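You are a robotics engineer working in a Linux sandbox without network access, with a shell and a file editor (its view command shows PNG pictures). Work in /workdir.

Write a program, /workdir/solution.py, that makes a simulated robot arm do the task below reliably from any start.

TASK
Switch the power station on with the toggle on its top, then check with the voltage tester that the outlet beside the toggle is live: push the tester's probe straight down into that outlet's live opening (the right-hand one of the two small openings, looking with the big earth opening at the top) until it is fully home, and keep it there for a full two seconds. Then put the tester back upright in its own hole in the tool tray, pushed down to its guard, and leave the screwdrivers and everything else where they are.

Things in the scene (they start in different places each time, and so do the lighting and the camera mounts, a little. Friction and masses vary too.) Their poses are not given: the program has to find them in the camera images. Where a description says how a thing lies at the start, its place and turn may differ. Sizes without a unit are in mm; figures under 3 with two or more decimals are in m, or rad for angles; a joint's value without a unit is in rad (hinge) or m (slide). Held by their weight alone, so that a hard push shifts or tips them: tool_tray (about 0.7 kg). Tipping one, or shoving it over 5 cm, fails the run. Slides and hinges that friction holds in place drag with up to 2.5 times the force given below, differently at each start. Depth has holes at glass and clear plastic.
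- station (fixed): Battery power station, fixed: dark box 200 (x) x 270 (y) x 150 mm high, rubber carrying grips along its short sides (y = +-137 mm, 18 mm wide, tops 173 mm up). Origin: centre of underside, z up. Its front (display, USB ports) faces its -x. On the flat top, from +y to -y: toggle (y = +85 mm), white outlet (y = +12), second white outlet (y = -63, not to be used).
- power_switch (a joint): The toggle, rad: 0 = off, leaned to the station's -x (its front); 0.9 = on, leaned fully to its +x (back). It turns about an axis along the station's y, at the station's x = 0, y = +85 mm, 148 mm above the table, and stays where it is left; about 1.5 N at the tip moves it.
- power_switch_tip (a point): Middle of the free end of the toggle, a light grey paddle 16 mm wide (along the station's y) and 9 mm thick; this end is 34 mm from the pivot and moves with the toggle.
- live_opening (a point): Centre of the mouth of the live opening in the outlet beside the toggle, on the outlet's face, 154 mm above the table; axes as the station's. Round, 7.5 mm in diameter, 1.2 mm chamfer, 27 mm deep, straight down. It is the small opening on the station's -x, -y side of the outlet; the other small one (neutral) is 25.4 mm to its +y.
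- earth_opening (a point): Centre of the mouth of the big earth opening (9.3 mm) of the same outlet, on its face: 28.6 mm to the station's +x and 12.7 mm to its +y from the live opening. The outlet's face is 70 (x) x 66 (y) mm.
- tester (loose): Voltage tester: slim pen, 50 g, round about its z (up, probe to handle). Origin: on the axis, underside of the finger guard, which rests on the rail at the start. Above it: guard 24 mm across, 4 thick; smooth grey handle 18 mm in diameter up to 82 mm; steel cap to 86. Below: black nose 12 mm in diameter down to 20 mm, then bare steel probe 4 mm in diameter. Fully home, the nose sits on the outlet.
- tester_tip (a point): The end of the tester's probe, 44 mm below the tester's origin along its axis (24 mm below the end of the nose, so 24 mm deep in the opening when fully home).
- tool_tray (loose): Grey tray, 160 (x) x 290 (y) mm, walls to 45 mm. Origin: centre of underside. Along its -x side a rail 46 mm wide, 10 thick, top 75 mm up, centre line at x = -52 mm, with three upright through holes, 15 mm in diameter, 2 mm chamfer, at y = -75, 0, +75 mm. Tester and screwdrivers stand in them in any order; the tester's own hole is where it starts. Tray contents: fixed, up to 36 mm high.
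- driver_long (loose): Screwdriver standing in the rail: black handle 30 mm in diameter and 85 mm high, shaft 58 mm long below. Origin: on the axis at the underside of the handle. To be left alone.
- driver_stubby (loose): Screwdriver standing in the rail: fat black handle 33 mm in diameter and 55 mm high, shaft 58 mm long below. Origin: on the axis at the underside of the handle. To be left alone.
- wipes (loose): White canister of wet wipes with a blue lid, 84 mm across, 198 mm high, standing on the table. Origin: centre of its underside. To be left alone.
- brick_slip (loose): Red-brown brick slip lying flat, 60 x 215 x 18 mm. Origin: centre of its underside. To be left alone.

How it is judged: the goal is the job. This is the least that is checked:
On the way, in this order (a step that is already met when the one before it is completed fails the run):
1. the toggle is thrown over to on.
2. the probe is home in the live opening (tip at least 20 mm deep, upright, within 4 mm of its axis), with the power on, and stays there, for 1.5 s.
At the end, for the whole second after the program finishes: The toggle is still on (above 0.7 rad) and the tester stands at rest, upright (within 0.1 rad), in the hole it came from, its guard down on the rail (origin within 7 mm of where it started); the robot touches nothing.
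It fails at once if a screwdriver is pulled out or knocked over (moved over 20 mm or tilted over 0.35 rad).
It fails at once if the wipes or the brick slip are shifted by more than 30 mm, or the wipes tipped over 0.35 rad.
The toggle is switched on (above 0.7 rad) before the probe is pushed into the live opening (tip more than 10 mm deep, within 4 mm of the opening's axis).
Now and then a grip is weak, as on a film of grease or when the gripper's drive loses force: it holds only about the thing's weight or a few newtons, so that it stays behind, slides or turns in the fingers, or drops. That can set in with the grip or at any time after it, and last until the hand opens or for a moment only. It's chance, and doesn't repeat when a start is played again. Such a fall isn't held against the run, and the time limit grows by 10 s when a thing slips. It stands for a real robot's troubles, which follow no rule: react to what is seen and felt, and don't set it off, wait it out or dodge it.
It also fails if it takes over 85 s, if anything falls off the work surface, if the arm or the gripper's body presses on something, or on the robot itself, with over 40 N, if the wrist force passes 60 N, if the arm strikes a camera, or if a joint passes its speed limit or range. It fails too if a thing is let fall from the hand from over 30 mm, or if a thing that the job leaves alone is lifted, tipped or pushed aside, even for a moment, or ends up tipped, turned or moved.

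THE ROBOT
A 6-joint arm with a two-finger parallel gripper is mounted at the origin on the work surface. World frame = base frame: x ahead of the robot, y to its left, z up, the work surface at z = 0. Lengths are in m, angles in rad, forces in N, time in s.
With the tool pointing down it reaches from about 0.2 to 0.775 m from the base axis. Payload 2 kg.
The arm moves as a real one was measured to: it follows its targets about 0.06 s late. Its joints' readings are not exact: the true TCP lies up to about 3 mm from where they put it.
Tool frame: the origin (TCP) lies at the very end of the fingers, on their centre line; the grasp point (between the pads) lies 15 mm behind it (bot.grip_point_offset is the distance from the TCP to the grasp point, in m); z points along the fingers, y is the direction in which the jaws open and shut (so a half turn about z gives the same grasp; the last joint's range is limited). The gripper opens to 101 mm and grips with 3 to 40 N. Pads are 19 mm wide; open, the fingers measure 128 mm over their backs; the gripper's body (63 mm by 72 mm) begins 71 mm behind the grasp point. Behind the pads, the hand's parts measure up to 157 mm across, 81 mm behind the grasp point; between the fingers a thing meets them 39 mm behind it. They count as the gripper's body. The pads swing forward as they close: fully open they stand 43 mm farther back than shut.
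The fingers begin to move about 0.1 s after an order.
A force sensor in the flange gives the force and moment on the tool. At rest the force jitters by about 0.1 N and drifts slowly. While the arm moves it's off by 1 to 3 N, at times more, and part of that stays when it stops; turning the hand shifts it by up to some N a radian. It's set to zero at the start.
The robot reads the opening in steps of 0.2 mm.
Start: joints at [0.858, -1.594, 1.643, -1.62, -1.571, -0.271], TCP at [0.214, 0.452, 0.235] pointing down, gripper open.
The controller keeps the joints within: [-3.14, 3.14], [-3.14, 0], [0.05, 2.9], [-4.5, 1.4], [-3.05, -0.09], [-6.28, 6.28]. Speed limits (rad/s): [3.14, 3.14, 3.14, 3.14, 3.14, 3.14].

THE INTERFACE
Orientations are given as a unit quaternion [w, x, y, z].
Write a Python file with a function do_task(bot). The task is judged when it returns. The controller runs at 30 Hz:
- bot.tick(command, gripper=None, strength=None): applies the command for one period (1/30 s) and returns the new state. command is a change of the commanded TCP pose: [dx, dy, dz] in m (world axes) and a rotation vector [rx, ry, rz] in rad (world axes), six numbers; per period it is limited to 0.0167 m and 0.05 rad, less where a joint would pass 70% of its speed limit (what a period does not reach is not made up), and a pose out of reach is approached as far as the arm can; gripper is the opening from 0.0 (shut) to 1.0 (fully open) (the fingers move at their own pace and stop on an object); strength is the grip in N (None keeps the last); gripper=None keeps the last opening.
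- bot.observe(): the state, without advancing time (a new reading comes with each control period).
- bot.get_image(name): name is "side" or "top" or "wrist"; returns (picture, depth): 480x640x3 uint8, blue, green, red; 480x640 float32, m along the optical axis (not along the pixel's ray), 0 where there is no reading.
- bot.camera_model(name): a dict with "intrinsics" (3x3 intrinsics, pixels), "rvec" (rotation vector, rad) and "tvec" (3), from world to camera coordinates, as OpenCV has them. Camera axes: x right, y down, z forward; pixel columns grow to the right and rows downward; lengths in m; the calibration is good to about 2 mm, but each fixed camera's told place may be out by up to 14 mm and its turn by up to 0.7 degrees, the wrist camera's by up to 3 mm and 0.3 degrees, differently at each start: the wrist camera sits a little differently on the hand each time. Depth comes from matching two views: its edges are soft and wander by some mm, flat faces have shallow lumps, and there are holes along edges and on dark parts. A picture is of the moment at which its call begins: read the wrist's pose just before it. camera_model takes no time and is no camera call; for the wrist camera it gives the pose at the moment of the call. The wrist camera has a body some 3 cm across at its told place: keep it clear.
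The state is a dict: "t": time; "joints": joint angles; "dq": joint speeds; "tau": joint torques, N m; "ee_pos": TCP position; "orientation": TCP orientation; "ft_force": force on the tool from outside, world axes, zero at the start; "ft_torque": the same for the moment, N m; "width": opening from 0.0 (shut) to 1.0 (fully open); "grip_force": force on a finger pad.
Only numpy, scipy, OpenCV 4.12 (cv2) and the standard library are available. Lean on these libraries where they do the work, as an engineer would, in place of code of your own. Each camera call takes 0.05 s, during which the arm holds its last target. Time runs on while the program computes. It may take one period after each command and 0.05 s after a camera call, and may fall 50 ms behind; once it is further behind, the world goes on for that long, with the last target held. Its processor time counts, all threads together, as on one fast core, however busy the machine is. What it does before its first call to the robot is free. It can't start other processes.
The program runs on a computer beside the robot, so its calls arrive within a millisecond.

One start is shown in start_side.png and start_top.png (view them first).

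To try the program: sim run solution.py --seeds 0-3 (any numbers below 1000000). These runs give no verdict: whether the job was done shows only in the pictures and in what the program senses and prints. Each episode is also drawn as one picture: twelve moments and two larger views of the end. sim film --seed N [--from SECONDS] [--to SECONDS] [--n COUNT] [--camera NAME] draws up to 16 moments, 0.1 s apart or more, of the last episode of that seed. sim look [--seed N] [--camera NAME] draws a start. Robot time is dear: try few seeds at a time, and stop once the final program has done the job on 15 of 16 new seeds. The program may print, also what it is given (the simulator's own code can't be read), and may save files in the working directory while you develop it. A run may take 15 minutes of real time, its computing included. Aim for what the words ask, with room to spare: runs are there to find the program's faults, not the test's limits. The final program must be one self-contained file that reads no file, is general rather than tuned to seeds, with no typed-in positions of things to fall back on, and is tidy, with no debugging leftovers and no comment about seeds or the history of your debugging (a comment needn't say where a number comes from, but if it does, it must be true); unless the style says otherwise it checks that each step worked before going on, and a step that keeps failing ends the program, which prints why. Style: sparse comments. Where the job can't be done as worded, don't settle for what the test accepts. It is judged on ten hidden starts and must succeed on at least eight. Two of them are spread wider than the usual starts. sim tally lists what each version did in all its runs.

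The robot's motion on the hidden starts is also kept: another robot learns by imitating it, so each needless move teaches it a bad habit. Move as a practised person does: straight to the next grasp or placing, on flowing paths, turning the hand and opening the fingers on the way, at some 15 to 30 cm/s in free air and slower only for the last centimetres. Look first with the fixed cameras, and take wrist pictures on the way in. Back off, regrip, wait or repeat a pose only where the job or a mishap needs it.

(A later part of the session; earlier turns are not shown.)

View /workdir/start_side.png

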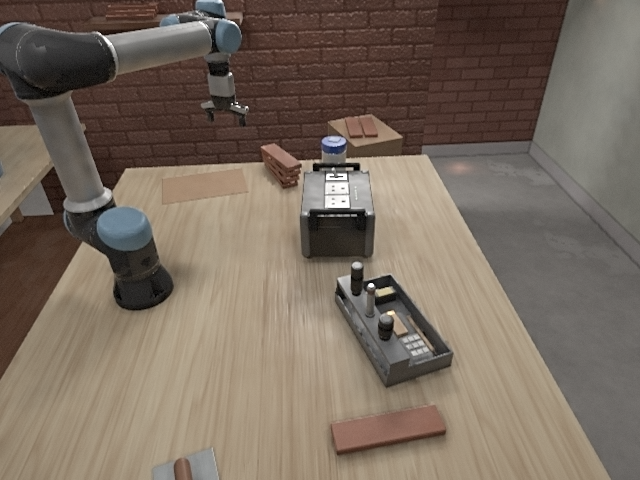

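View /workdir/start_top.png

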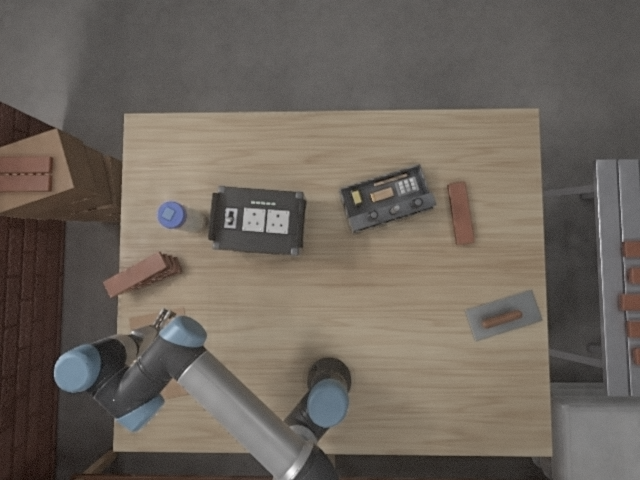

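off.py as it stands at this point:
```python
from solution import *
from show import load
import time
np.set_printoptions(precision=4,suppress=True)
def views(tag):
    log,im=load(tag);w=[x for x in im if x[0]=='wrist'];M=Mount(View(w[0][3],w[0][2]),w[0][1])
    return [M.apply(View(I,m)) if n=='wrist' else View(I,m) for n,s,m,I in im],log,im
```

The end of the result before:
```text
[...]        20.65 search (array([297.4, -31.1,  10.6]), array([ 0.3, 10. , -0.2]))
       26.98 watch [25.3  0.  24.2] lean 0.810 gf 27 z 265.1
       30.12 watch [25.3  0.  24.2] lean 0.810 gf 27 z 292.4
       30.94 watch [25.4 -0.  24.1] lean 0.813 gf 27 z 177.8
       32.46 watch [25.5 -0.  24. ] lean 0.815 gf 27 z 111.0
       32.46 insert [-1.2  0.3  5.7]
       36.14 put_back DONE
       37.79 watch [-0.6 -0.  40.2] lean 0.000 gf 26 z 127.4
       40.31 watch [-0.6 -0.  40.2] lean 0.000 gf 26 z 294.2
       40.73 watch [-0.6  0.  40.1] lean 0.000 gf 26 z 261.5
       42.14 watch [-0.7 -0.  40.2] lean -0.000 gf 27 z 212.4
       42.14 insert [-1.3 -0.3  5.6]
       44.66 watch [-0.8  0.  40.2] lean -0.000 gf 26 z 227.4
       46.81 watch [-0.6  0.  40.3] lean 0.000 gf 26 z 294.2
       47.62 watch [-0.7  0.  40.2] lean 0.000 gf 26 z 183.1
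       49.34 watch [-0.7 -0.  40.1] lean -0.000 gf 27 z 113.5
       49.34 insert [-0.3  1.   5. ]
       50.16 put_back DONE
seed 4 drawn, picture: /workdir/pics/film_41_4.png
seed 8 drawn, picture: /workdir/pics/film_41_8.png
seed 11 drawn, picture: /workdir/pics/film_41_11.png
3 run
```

```bash
cd /workdir; python3 - <<'E'
from off import *
for t in ('18699',):
    log,im=load(t);p=log[0][0]['ee_pos'].copy();f=log[0][0]['ft_force']
    for i,(s,c,g) in enumerate(log):
        p+=c[:3];d=s['ft_force']-f;f=f+.1*d
        if (abs(s['dq']).max()>1.9 and i%3==0) or np.linalg.norm(d)>9 or i==len(log)-1: print(round(s['t'],2),s['ee_pos'].round(3),((p-s['ee_pos'])*1e3).round(1),s['joints'].round(2),s['dq'].round(1),d.round(),round(s['width']*101))
E
sim film --seed 8 --from 12 --to 36 --n 16 --camera side
```

```text
19.11 [ 0.34  -0.     0.003] [-0.3  0.1 -0.9] [-0.43 -1.8   2.46 -2.22 -1.55  1.14] [ 0.   0.   0.  -0.1  0.   0. ] [-9.  4. 31.] 16
19.14 [ 0.341 -0.     0.003] [-0.6  0.1 -0.7] [-0.43 -1.8   2.46 -2.22 -1.55  1.14] [ 0.  0.  0. -0.  0. -0.] [-7.  4. 29.] 16
19.18 [ 0.341 -0.     0.003] [-0.8  0.2 -0.8] [-0.43 -1.8   2.46 -2.22 -1.55  1.14] [ 0.  0.  0. -0.  0. -0.] [-5.  3. 24.] 16
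19.21 [ 0.341 -0.     0.003] [-0.7  0.2 -0.6] [-0.43 -1.8   2.46 -2.22 -1.55  1.14] [-0.  0.  0.  0. -0. -0.] [ 2. -1. -9.] 19
27.61 [ 0.347 -0.011  0.329] [ 1.5 -3.2  0.4] [ 0.24 -1.93  1.89 -1.5  -2.32  1.62] [-0.3 -0.7  0.6 -1.3  0.2 -2.1] [-2.  0.  1.] 16
27.71 [ 0.35  -0.017  0.329] [ 2.  -3.2  0.2] [ 0.2  -2.    1.95 -1.63 -2.29  1.41] [-0.5 -0.7  0.6 -1.3  0.5 -2.2] [-3. -0.  0.] 16
27.81 [ 0.353 -0.022  0.329] [ 2.2 -3.3  0.4] [ 0.14 -2.07  2.01 -1.75 -2.23  1.19] [-0.7 -0.7  0.5 -1.1  0.7 -2.2] [-2.  1. -0.] 16
27.91 [ 0.356 -0.027  0.329] [ 2.4 -3.4  0.4] [ 0.06 -2.14  2.05 -1.84 -2.15  0.97] [-0.9 -0.6  0.4 -0.8  0.9 -2.2] [-3. -1.  1.] 16
28.01 [ 0.36  -0.032  0.329] [ 2.5 -3.6  0.5] [-0.04 -2.2   2.08 -1.91 -2.04  0.75] [-1.1 -0.6  0.2 -0.5  1.2 -2.2] [-3.  0. -0.] 16
28.11 [ 0.363 -0.037  0.329] [ 2.6 -3.6  0.5] [-0.16 -2.25  2.1  -1.94 -1.91  0.53] [-1.3 -0.5  0.1 -0.2  1.4 -2.2] [-3. -1.  0.] 16
28.21 [ 0.366 -0.043  0.329] [ 2.6 -3.7  0.4] [-0.3  -2.29  2.11 -1.94 -1.77  0.31] [-1.4 -0.4  0.   0.2  1.4 -2.2] [-3. -1.  1.] 16
28.31 [ 0.37  -0.048  0.329] [ 2.7 -3.6  0.5] [-0.44 -2.32  2.1  -1.91 -1.63  0.09] [-1.4 -0.2 -0.1  0.5  1.4 -2.2] [-3. -2.  1.] 16
28.41 [ 0.373 -0.053  0.329] [ 2.6 -3.5  0.4] [-0.57 -2.33  2.09 -1.86 -1.5  -0.12] [-1.2  0.  -0.2  0.6  1.2 -2.1] [-2. -2.  0.] 16
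28.51 [ 0.377 -0.059  0.329] [ 2.6 -3.4  0.3] [-0.68 -2.32  2.06 -1.79 -1.4  -0.33] [-0.9  0.2 -0.3  0.7  0.9 -2. ] [-2. -2. -0.] 16
50.14 [ 0.44  -0.155  0.189] [ 0.  -0.2  0.6] [-0.63 -1.67  1.83 -1.74 -1.58 -0.38] [ 0.  -0.  -0.1  0.1 -0.   0. ] [ 1. -0.  0.] 38
picture: /workdir/pics/part_1_8.png
```

View /workdir/pics/part_1_8.png

```bash
cd /workdir; cat solution.py | sed -n '1,60p;395,900p'
```

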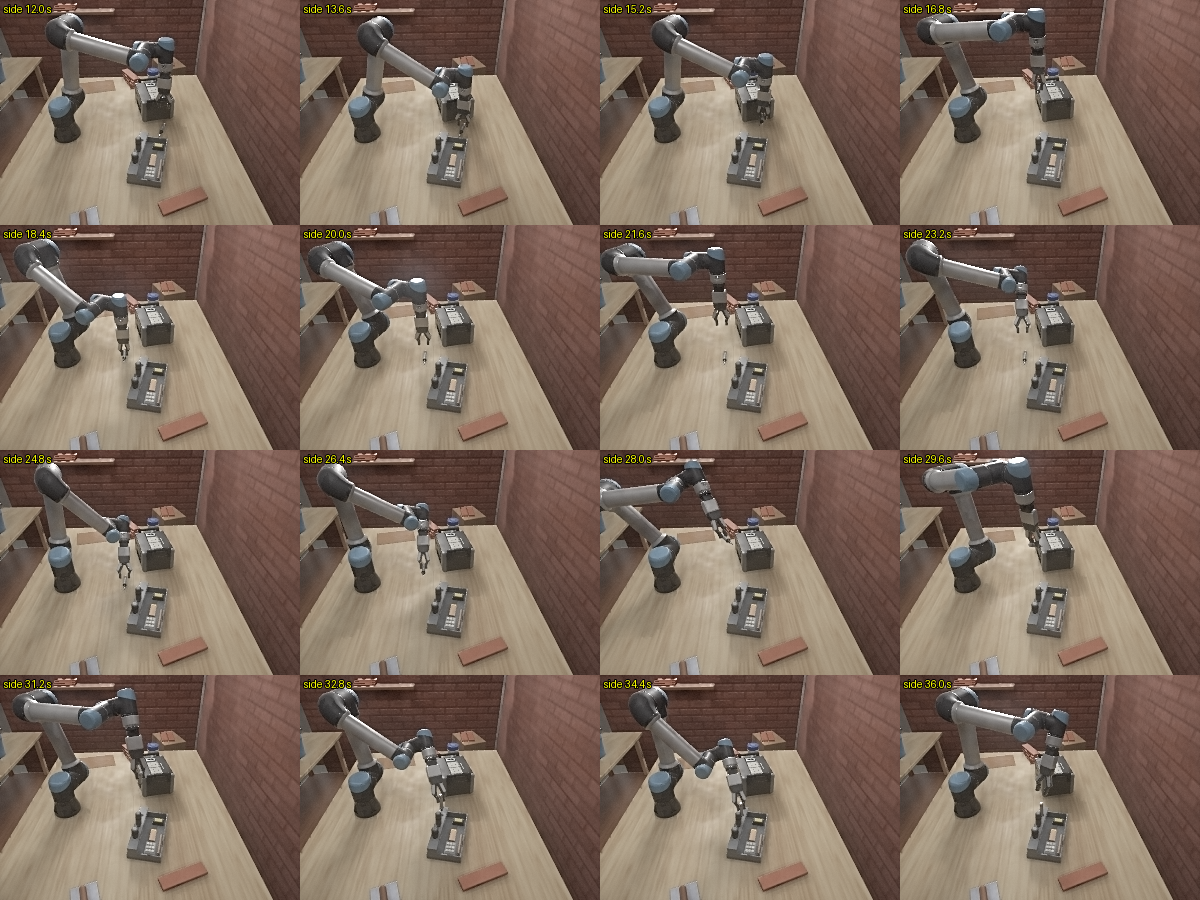

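```text
"""Switch the power station on, probe its live opening and put the tester back."""
from itertools import permutations

import cv2
import numpy as np
from scipy.ndimage import gaussian_filter1d
from scipy.optimize import least_squares
from scipy.spatial.transform import Rotation

DT = 1 / 30
UP = np.array([0.0, 0.0, 1.0])
CELL = 0.004

# Station, in its own frame
FACE_Z = 0.154
LIVE = np.array([-0.0107, -0.0007, FACE_Z])
OPENINGS = LIVE + [[0, 0, 0], [0, 0.0254, 0], [0.0286, 0.0127, 0]]
PIVOT = np.array([0.0, 0.085, 0.148])

# Rail, in a frame on the table under its middle hole
RAIL_Z = 0.075
HOLES = np.array([[0.0, y, RAIL_Z] for y in (-0.075, 0.0, 0.075)])

# Tester, along its axis from the underside of the guard
TOP, WINDOW, NOSE, TIP = 0.086, 0.0715, 0.020, 0.044
RADIUS = 0.0088
GRIP = 0.040

CLEAR_Z = 0.21
APPROACH_GAP = 0.038
STRENGTH = 30
MAX_LEAN = 0.25  # beyond this the tester is stood in its hole and gripped afresh
RETRY_OFFSETS = 0.002 * np.array([[0, 0, 0], [0, 0, 0], [-1, 0, 0], [1, 0, 0], [0, 1, 0], [0, -1, 0]])

# Viewpoints around the place of a drop: (further out in m, swing about the base in rad)
SEARCH_PATH = [(-0.08, 0), (-0.08, 0.4), (0.1, 0.35), (0.1, 0), (0.1, -0.35), (-0.08, -0.4), (-0.2, 0)]

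# Grasps of a lying tester, best first: (hand's turn from facing the probe, its slant, place on the handle)
FETCH_SLANT = 0.8
FETCH_GRASPS = [(facing, slant, along)
                for facing, slant in ((0, FETCH_SLANT), (0, 0.65), (0, 0), (np.pi, 0), (0, 0.3), (np.pi, 0.3),
                                      (0, -0.3), (np.pi, -0.3), (np.pi, 0.6))
                for along in (0.035, 0.048, 0.024, 0.06, 0.017)]

STROKE = 0.101
OPEN_PAD_CORNERS = np.array([[0.009, s * STROKE / 2, -0.0445] for s in (-1, 1)])
# Hand, camera and wrist as spheres (x, y, z, radius) in the tool frame
HAND = np.array([[0, s * y, z, r] for s in (-1, 1) for y, z, r in
                 ((0.023, -0.016, 0.009), (0.027, -0.035, 0.014), (0.033, -0.06, 0.02), (0.035, -0.09, 0.028))]
                + [[0, 0, z, 0.05] for z in (-0.125, -0.17, -0.22)]
                + [[0, 0, z, 0.07] for z in (-0.29, -0.35)] + [[0.08, 0.012, -0.173, 0.035]])


class Failed(Exception):
    """The job cannot go on."""


class Mishap(Exception):
    """A step went wrong and can be tried again."""

        return window + (np.array(along)[:, None, None] - WINDOW) * axes + aside * side + ahead * front

    def beyond(p):
        return view.sample(view.depth, p, cv2.INTER_NEAREST) - (p - view.eye) @ view.R[:, 2]

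    along = np.linspace(0.01, 0.06, 8)
    ridge = at(along, 0, RADIUS)
    on_skin = np.exp(-(beyond(ridge) / 0.004) ** 2).mean(0)
    slim = [(beyond(at(along, aside, RADIUS)) > 0.006).mean(0) for aside in (-0.013, 0.013)]
    colour = view.sample(view.bgr, ridge).astype(float)
    neutral = (np.ptp(colour, axis=2) < 0.2 * colour.max(2)).mean(0)
    nose = view.sample(view.grey, at([-0.008, -0.015], 0, 0.004)).min(0)
    handle = colour.mean((0, 2))
    shading = (nose < 0.8 * handle) & (handle > 0.6 * np.median(view.grey))
    tapers = beyond(at([-0.035], 0, RADIUS))[0] > 0.003
    return on_skin * neutral * (0.2 + 0.4 * sum(slim)) * np.where(shading & tapers, 1, 0.5)


def fallen_tester(view):
    """Pose of the tester however it lies, starting from its pink window, which lacks depth; or None."""
    blue, green, red = cv2.split(cv2.blur(view.bgr, (3, 3)).astype(np.float32))
    pink = (view.depth == 0) & (red - green > 0.07 * green) & (red - green > green - blue)
    pink = cv2.morphologyEx((pink & view.past_hand()).astype(np.uint8), cv2.MORPH_CLOSE, disc(7))
    pink = cv2.morphologyEx(pink, cv2.MORPH_OPEN, disc(3))
    count, labels, stats, middles = cv2.connectedComponentsWithStats(pink)
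    yaw, rise = (a.ravel() for a in np.meshgrid(np.arange(0, 2 * np.pi, 0.06), np.arange(-0.9, 1.5, 0.06)))
    axes = np.c_[np.cos(rise) * np.cos(yaw), np.cos(rise) * np.sin(yaw), np.sin(rise)]
    spots = [i for i in range(1, count) if stats[i, 4] > 12 and stats[i, 2:4].max() < 50]
    best, found = 0.65, None
    for i in sorted(spots, key=lambda i: -stats[i, 4])[:12]:
        rim = view.depth[(cv2.dilate((labels == i).astype(np.uint8), disc(9)) > 0) & (view.depth > 0)]
        if len(rim) < 10:
            continue
        ray = view.rays(middles[i])
        window = view.eye + ray * np.percentile(rim, 15) + RADIUS * unit(ray)
        scores = likeness(view, window, axes)
        axis = axes[np.argmax(scores)]
        if scores.max() > 0.3:
            pose = fit_tester(view, view.cloud(1, window, 0.085)[0], window - WINDOW * axis, axis)
            score = likeness(view, pose[0] + WINDOW * pose[1], pose[1][None])[0] if pose else 0
            if score > best:
                best, found = score, pose
    return found


def hand_fits(tcp, yaw, pitch, obstacles):
    """Whether the arm reaches this pose with the hand clear of the table and the obstacles."""
    spheres = tcp + HAND[:, :3] @ tool_axes(yaw, pitch).T
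    if not 0.27 < np.hypot(*spheres[-2, :2]) < 0.76:
        return False
    for centre, radius in zip(spheres, HAND[:, 3]):
        inside = radius ** 2 - ((obstacles[:, :2] - centre[:2]) ** 2).sum(1)
        under = inside > 0
        if centre[2] < radius or np.sum(obstacles[under, 2] > centre[2] - np.sqrt(inside[under])) > 3:
            return False
    return True


class Arm:
    """Moves [x, y, z, yaw, pitch] as a sum of smooth strokes, so that strokes blend."""

    def __init__(self, bot):
        self.bot = bot
        self.state = bot.observe()
        self.opening = self.strength = None
        self.holding = False
        self.idle_force = self.force
        self.pose = np.zeros(5)
        self.sync()
        self.mount = Mount(self.picture("wrist"), self.state)

    @property
    def force(self):
        return np.asarray(self.state["ft_force"])

    @property
    def gap(self):
        return self.state["width"] * STROKE

    def sync(self):
        """Take the resting arm's measured pose as the commanded one."""
        self.rotation = Rotation.from_quat(self.state["orientation"], scalar_first=True)
        x, y, _ = self.rotation.as_matrix().T
        yaw = self.pose[3] + wrap(np.arctan2(y[0], -y[1]) - self.pose[3])
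        self.pose = np.r_[self.state["ee_pos"], yaw, -np.arcsin(x[2])]
        self.stop()

    def stop(self):
        self.strokes, self.goal = [], self.pose.copy()

    def brake(self):
        step = sum((s[-1] for s in self.strokes), np.zeros(5))
        self.strokes = [list(np.outer(np.linspace(0, 1, 7)[:-1], step))]
        self.goal = self.pose + sum(self.strokes[0])

    def fingers(self, gap):
        self.opening, self.strength = gap / STROKE, STRENGTH
        self.holding = False

    def picture(self, camera):
        model = self.bot.camera_model(camera)
        return View(self.bot.get_image(camera), model)

    def look(self):
        return self.mount.apply(self.picture("wrist"))

    def move(self, position, yaw=None, pitch=None, speed=0.28, time=0.0, ramp=0.35):
        """Add a stroke from the present goal to a new one."""
        goal = np.r_[position, self.goal[3:]]
        if yaw is not None:
            goal[3] += wrap(yaw - goal[3])
            goal[3] = wrap(goal[3]) if abs(goal[3]) > 4.2 else goal[3]
        if pitch is not None:
            goal[4] = pitch
        delta = goal - self.goal
        cruise = max(np.linalg.norm(delta[:3]) / speed, abs(delta[3]) / 1.2, abs(delta[4]) / 0.55)
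        ticks = int(np.ceil(max(cruise + min(ramp, max(cruise, 0.2)), time) / DT))
        t = (np.arange(ticks) + 0.5) * DT
        rate = 1 - np.cos(np.pi * np.minimum(np.minimum(t, t[::-1]) / min(ramp, ticks * DT / 2), 1))
        self.strokes.append(list(np.outer(rate / rate.sum(), delta)[::-1]))
        self.goal = goal

    def left(self):
        return max(map(len, self.strokes), default=0) * DT

    def tick(self, extra=np.zeros(3)):
        extra = np.r_[extra, 0, 0]
        step = sum((s.pop() for s in self.strokes), extra)
        self.strokes = [s for s in self.strokes if s]
        self.pose, self.goal = self.pose + step, self.goal + extra
        rotation = Rotation.from_matrix(tool_axes(*self.pose[3:]))
        command = np.r_[step[:3], (rotation * self.rotation.inv()).as_rotvec()]
        self.rotation = rotation
        self.state = self.bot.tick(command, self.opening, self.strength)
        if self.holding and self.gap < 0.009:
            self.holding = False
            self.brake()
            raise Mishap("the tester slipped out of the fingers")

    def run(self, leave=0.0, until=lambda: False):
        """Follow the strokes through free air until `leave` seconds before their end."""
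        while self.left() > leave + 1e-6 and not until():
            self.tick()
            load = self.force - self.idle_force
            self.idle_force = self.idle_force + 0.1 * load
            if np.linalg.norm(load) > 14:
                self.stop()
                self.move(self.pose[:3] + 0.008 * unit(load), ramp=0.1)
                raise Mishap("the hand bumped into something")

    def feel(self, direction, limit, leave=0.0):
        """Follow the strokes until something resists with `limit` newtons; True if it did."""
        while self.left() > leave + 1e-6:
            self.tick()
            if (self.idle_force - self.force) @ direction > limit:
                self.stop()
                return True
        return False

    def press(self, direction, force, travel):
        """Settle on a gentle push, advancing no more than `travel`."""
        start, steady = self.pose[:3], 0
        for _ in range(45):
            lack = force - (self.idle_force - self.force) @ direction
            steady = steady + 1 if abs(lack) < 0.35 * force else 0
            if steady >= 2 or (self.pose[:3] - start) @ direction > travel:
                return
            self.tick(direction * np.clip(lack * (5e-5 if lack > 0 else 2e-5), -0.0006, 0.0003))

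    def wait(self, seconds, until=lambda: False):
        for _ in range(round(seconds / DT)):
            if until():
                return
            self.tick()

    def travel(self, position, yaw, pitch, height):
        """Rise to `height` and head for the point at that height over `position`."""
        if self.goal[2] < height - 0.01:
            self.move(np.r_[self.goal[:2], height])
        self.run(0.4)
        self.move(np.r_[position[:2], height], yaw, pitch)


class Job:
    def __init__(self, bot):
        self.arm = Arm(bot)
        self.scene, self.station, self.rail, self.slot = survey(self.arm.picture("top"))
        self.home = None  # the tester's origin in its own hole
        self.grip = None  # the tester's origin and axis in the tool frame
        self.slipped = False
        self.switched = self.tested = False

    def run(self):
        mishap = None
        for _ in range(6):
            try:
                if mishap:
                    self.recover()
                if not self.switched:
                    self.switch_on()
                while not self.tested:
                    if not self.arm.holding:
                        self.take_from_rail()
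                    if abs(lean(self.grip[1])) <= MAX_LEAN:
                        self.probe()
                    else:
                        self.put_back()
                self.put_back()
                return
            except Mishap as error:
                mishap = error
                print(f"Mishap at {self.arm.state['t']:.1f} s: {error}")
        raise Failed(f"too many mishaps, the last: {mishap}")

    def switch_on(self):
        arm = self.arm
        arm.fingers(0)
        arm.travel(self.station.world(PIVOT - [0.05, 0, 0]), self.station.yaw, 0, 0.23)
        for leave in (0.35, 0.15, 0.0):
            arm.run(leave)
            station = refine_station(arm.look(), self.station)
            if station:
                break
        else:
            raise Mishap("the outlet was not recognised")
        shift = (station.origin - self.station.origin) * [1, 1, 0]
        self.station, self.scene = station, self.scene + shift
        self.rail = Frame(self.rail.origin + shift, self.rail.yaw)

        ahead = station.R[:, 0]
        arm.move(station.world(PIVOT + [-0.036, 0, 0.022]), station.yaw, time=0.65)
        arm.run(0.15)
        arm.move(station.world(PIVOT + [-0.004, 0, 0.022]), speed=0.05, ramp=0.2)
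        arm.feel(ahead, 22)
        arm.press(ahead, 13, 0.004)
        arm.move(arm.goal[:3] - 0.012 * ahead, ramp=0.15)
        arm.move(arm.goal[:3] + 0.058 * UP)
        arm.wait(0.2)
        arm.run(0.2)
        if not toggle_is_on(arm.look(), station):
            raise Mishap("the toggle did not go over")
        self.switched = True

    def take_from_rail(self):
        arm = self.arm
        arm.fingers(APPROACH_GAP)
        origin = self.rail.world(HOLES[self.slot]) if self.home is None else self.home
        arm.travel(origin, self.rail.yaw, 0, CLEAR_Z + 0.01)
        for leave in (0.3, 0.15, 0.0):
            arm.run(leave)
            view = arm.look()
            pose = standing_tester(view, origin, 0.035) or standing_tester(view, origin, 0.17)
            if pose:
                break
        else:
            raise Mishap("the tester was not seen in the rail")
        if np.linalg.norm((pose[0] - origin)[:2]) > 0.035:
            arm.move(np.r_[pose[0][:2], arm.goal[2]])
            arm.run(0.3)
        self.grasp_upright(*pose)

    def grasp_upright(self, origin, axis):
        arm = self.arm
        behind = arm.bot.grip_point_offset
        arm.move(np.r_[origin[:2], arm.goal[2]], time=0.35)
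        arm.move(origin + (GRIP + behind) * axis - behind * UP, speed=0.16)
        arm.run(until=lambda: arm.pose[2] < origin[2] + TOP + 0.02)
        origin, axis = standing_tester(arm.look(), origin, 0.015) or (origin, axis)
        arm.move(origin + (GRIP + behind) * axis - behind * UP, time=0.3)
        if self.home is None:
            self.home = origin
            self.scene = self.scene[np.linalg.norm(self.scene[:, :2] - origin[:2], axis=1) > 0.025]
        arm.run(0.12)
        self.close(origin, axis)
        self.lift()

    def close(self, origin, axis):
        arm = self.arm
        arm.fingers(0)
        arm.wait(1.0, until=lambda: not arm.strokes and arm.state["grip_force"] > 0.7 * STRENGTH)
        if not 0.012 < arm.gap < 0.026:
            raise Mishap("the fingers did not close on the tester")
        arm.holding, self.slipped = True, False
        between_pads = tool_axes(*arm.goal[3:]) * [1, 0, 1]
        self.grip = (origin - arm.goal[:3]) @ between_pads, unit(axis @ between_pads)

    def release(self):
        self.arm.fingers(APPROACH_GAP)
        self.arm.wait(0.6, until=lambda: self.arm.gap > 0.027)

    def watch(self, first=False):
        """Take a wrist picture and update the tester's pose in the fingers from it."""
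        view = self.arm.look()
        grip = held_tester(view, *self.grip)
        if grip:
            moved = np.linalg.norm((grip[0] - TIP * grip[1]) - (self.grip[0] - TIP * self.grip[1]))
            self.slipped |= bool(moved > 0.003 and not first)
            self.grip = grip
        return view

    def lift(self):
        """Draw the tester out of its hole; if it lags behind, set it down and grip it afresh."""
        arm = self.arm
        for _ in range(3):
            start = arm.goal[:3]
            before = self.grip[0]
            arm.move(start + 0.03 * UP, speed=0.09, ramp=0.2)
            arm.wait(0.5, until=lambda: arm.pose[2] > start[2] + 0.013)
            self.watch(first=True)
            sag = self.grip[0][2] - before[2]
            if sag < 0.003 and arm.state["grip_force"] > 0.4 * STRENGTH:
                break
            print("The grip is weak: gripping afresh")
            arm.brake()
            arm.move(start + max(sag - 0.002, 0) * UP, speed=0.04, ramp=0.15)
            arm.feel(-UP, 5)
            self.regrip(start + tool_axes(*arm.goal[3:]) @ before)
        else:
            raise Failed("the fingers cannot hold the tester")
        arm.move(np.r_[start[:2], CLEAR_Z + TIP + self.grip[0][2]])
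        arm.run(until=lambda: arm.pose[2] > start[2] + 0.03)

    def regrip(self, origin):
        self.release()
        self.arm.move(origin + GRIP * UP, pitch=0, speed=0.08)
        self.arm.run(0.12)
        self.close(origin, UP)

    def hand_for(self, tip, yaw):
        """Position and pitch of the hand that hold the tester upright with its tip at `tip`."""
        origin, axis = self.grip
        pitch = lean(axis) if abs(lean(axis) - self.arm.goal[4]) > 0.02 else self.arm.goal[4]
        return tip - tool_axes(yaw, pitch) @ (origin - TIP * axis), pitch

    def insert(self, mouth, depth, yaw, locate):
        """Carry the tester to a hole and seat its tip `depth` below the mouth."""
        arm = self.arm

        def aim(tip, **stroke):
            position, pitch = self.hand_for(tip, yaw)
            arm.move(position, yaw, pitch, **stroke)

        position, pitch = self.hand_for(np.r_[mouth[:2], CLEAR_Z], yaw)
        if abs(pitch) > MAX_LEAN:
            arm.travel(position, yaw, 0, position[2] + 0.04)
            arm.run(0.3)
        arm.travel(position, yaw, pitch, position[2])
        arm.run(0.3)
        mouth = locate(self.watch(), 0)
        aim(mouth + 0.012 * UP, speed=0.2, time=0.6)
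        for attempt, offset in enumerate(RETRY_OFFSETS):
            arm.run(until=lambda: arm.pose[2] < arm.goal[2] + 0.014)
            mouth = locate(self.watch(), attempt) + offset
            aim(mouth + 0.012 * UP, time=0.25)
            arm.run(0.2)
            if depth > TIP - NOSE:
                aim(mouth - (TIP - NOSE - 0.008) * UP, speed=0.08, ramp=0.2)
            if depth <= TIP - NOSE or not arm.feel(-UP, 6, leave=0.2):
                aim(mouth - (depth - 0.001) * UP, speed=0.04, ramp=0.2)
                arm.feel(-UP, 6)
            arm.press(-UP, 5, 0.004)
            view = self.watch()
            short = (view.tcp + view.tool @ self.grip[0])[2] - TIP - (mouth[2] - depth)
            if short < 0.002:
                return
            print(f"The tester stopped {short * 1000:.0f} mm short: trying again")
            arm.move(arm.goal[:3] + (depth - short + 0.03) * UP, speed=0.12)
            arm.wait(arm.left())
        raise Failed("the tester will not go into the hole")

    def probe(self):
        def locate(view, _):
            self.station = refine_station(view, self.station) or self.station
            return self.station.world(LIVE)

        arm = self.arm
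        self.insert(self.station.world(LIVE), TIP - NOSE, self.station.yaw, locate)
        arm.wait(2.2)
        self.tested = True
        if self.slipped or arm.state["grip_force"] < 0.4 * STRENGTH:
            print("The tester has slipped: gripping afresh")
            self.regrip(self.station.world(LIVE) + NOSE * UP)
        self.lift()

    def put_back(self):
        arm = self.arm
        leaning = abs(lean(self.grip[1])) > MAX_LEAN
        yaw = self.leaning_yaw() if leaning else self.rail.yaw

        def locate(view, attempt):
            seen = refine_hole(view, self.home) if attempt or leaning else None
            return self.home if seen is None else seen

        self.insert(self.home, TIP, yaw, locate)
        self.release()
        arm.move(arm.goal[:3] + 0.075 * UP)
        if leaning:
            arm.run(0.15)
            arm.travel(self.home, self.rail.yaw, 0, CLEAR_Z + 0.01)
        arm.run()
        pose = standing_tester(arm.look(), self.home, 0.012)
        if not pose or pose[0][2] - self.home[2] > 0.004 or pose[1][2] < np.cos(0.08):
            raise Mishap("the tester is not standing in its hole")

    def leaning_yaw(self):
        """A side from which the leaning hand can stand the tester in its hole."""
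        for side in np.radians([180, 150, 210, 120, 240, 0, 30, 330, 60, 300, 90, 270]):
            yaw = self.rail.yaw + side
            position, pitch = self.hand_for(self.home - TIP * UP, yaw)
            if hand_fits(position, yaw, pitch, self.scene):
                return yaw
        raise Failed("there is no room to stand the tester up")

    def recover(self):
        arm = self.arm
        arm.wait(arm.left() + 0.2)
        arm.sync()
        if arm.holding:
            self.watch()
            return
        if self.switched:
            self.release()
        if self.home is None:
            return
        for _ in range(3):
            self.fetch(*self.search())
            if arm.holding:
                return
        raise Failed("the dropped tester cannot be taken by its handle")

    def search(self):
        """Look for the lost tester, first where it left the hand; returns its pose and the picture."""
        arm = self.arm
        lost_at = arm.goal[:3]
        arm.move(np.r_[lost_at[:2], max(lost_at[2], 0.29)], pitch=0, time=0.8)
        arm.run()
        view = arm.look()
        pose = (standing_tester(view, self.home, 0.012)
                or standing_tester(view, self.station.world(LIVE) + NOSE * UP, 0.04) or fallen_tester(view))
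        for reach, swing in SEARCH_PATH:
            if pose:
                break
            bearing = np.arctan2(lost_at[1], lost_at[0]) + swing
            spot = np.clip(np.hypot(*lost_at[:2]) + reach, 0.32, 0.68) * turn(bearing)[:, 0]
            arm.travel(spot, bearing, -0.2, 0.33)
            arm.run()
            view = arm.look()
            pose = standing_tester(view, self.home, 0.012) or fallen_tester(view)
        if not pose:
            raise Failed("the dropped tester cannot be found")
        return pose, view

    def fetch(self, pose, view):
        """Pick the tester up with the fingers as nearly along it as there is room for."""
        arm = self.arm
        origin, axis = pose
        tilt = np.arccos(axis[2])
        if tilt < 0.2:
            arm.travel(origin, self.rail.yaw, 0, max(CLEAR_Z, origin[2] + TOP + 0.035))
            arm.run(0.2)
            self.grasp_upright(origin, axis)
            return
        p = view.points(*np.nonzero(view.past_hand() & (view.depth > 0))[::-1])[::3]
        along, off = along_and_off(p, origin, axis)
        other = (np.linalg.norm(off, axis=1) > 0.016) | (along > TOP + 0.008) | (along < -TIP)
        obstacles = np.r_[p[other & (p[:, 2] > 0.008)],
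                          self.scene[np.linalg.norm(self.scene[:, :2] - origin[:2], axis=1) > 0.1]]
        heading = np.arctan2(-axis[1], -axis[0])
        for facing, slant, along in FETCH_GRASPS:
            yaw, pitch = heading + facing, -min(tilt, slant)
            if hand_fits(origin + along * axis, yaw, pitch, obstacles):
                break
        else:
            raise Failed("the dropped tester lies where the hand cannot take it")

        above = origin + along * axis + 0.04 * UP
        arm.travel(above, yaw, 0, max(above[2], CLEAR_Z + 0.02))
        arm.run(0.3)
        arm.move(arm.goal[:3], pitch=pitch)
        arm.run(0.3)
        arm.move(above, speed=0.2)
        arm.run()
        view = arm.look()
        pose = fit_tester(view, view.cloud(1, origin + along * axis, 0.07)[0], origin, axis) or fallen_tester(view)
        if not pose or np.linalg.norm(pose[0] - origin) > 0.015 or pose[1] @ axis < 0.97:
            raise Mishap("the dropped tester has rolled on")
        origin, axis = pose
        sink = 0.007 - 0.0095 * abs(np.sin(pitch))
        heading = np.arctan2(-axis[1], -axis[0])
        arm.move(origin + along * axis + 0.04 * UP, heading + facing, time=0.25)
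        arm.move(origin + along * axis - sink * UP, speed=0.04)
        if arm.feel(-UP, 5):
            arm.move(arm.goal[:3] + 0.004 * UP, ramp=0.1)
        arm.wait(arm.left())
        self.close(origin, axis)
        arm.move(np.r_[arm.goal[:2], CLEAR_Z + 0.08], speed=0.2)
        arm.wait(0.3)
        arm.run(0.3)
        if facing == 0 and tilt + pitch < 1.05:
            self.watch(first=True)
        else:
            self.lay_in_the_open(facing, pitch + (tilt - np.pi / 2) * np.cos(facing), sink)

    def lay_in_the_open(self, facing, pitch, sink):
        """Lay the tester on bare table, where the hand has room to take it at a slant."""
        arm = self.arm
```

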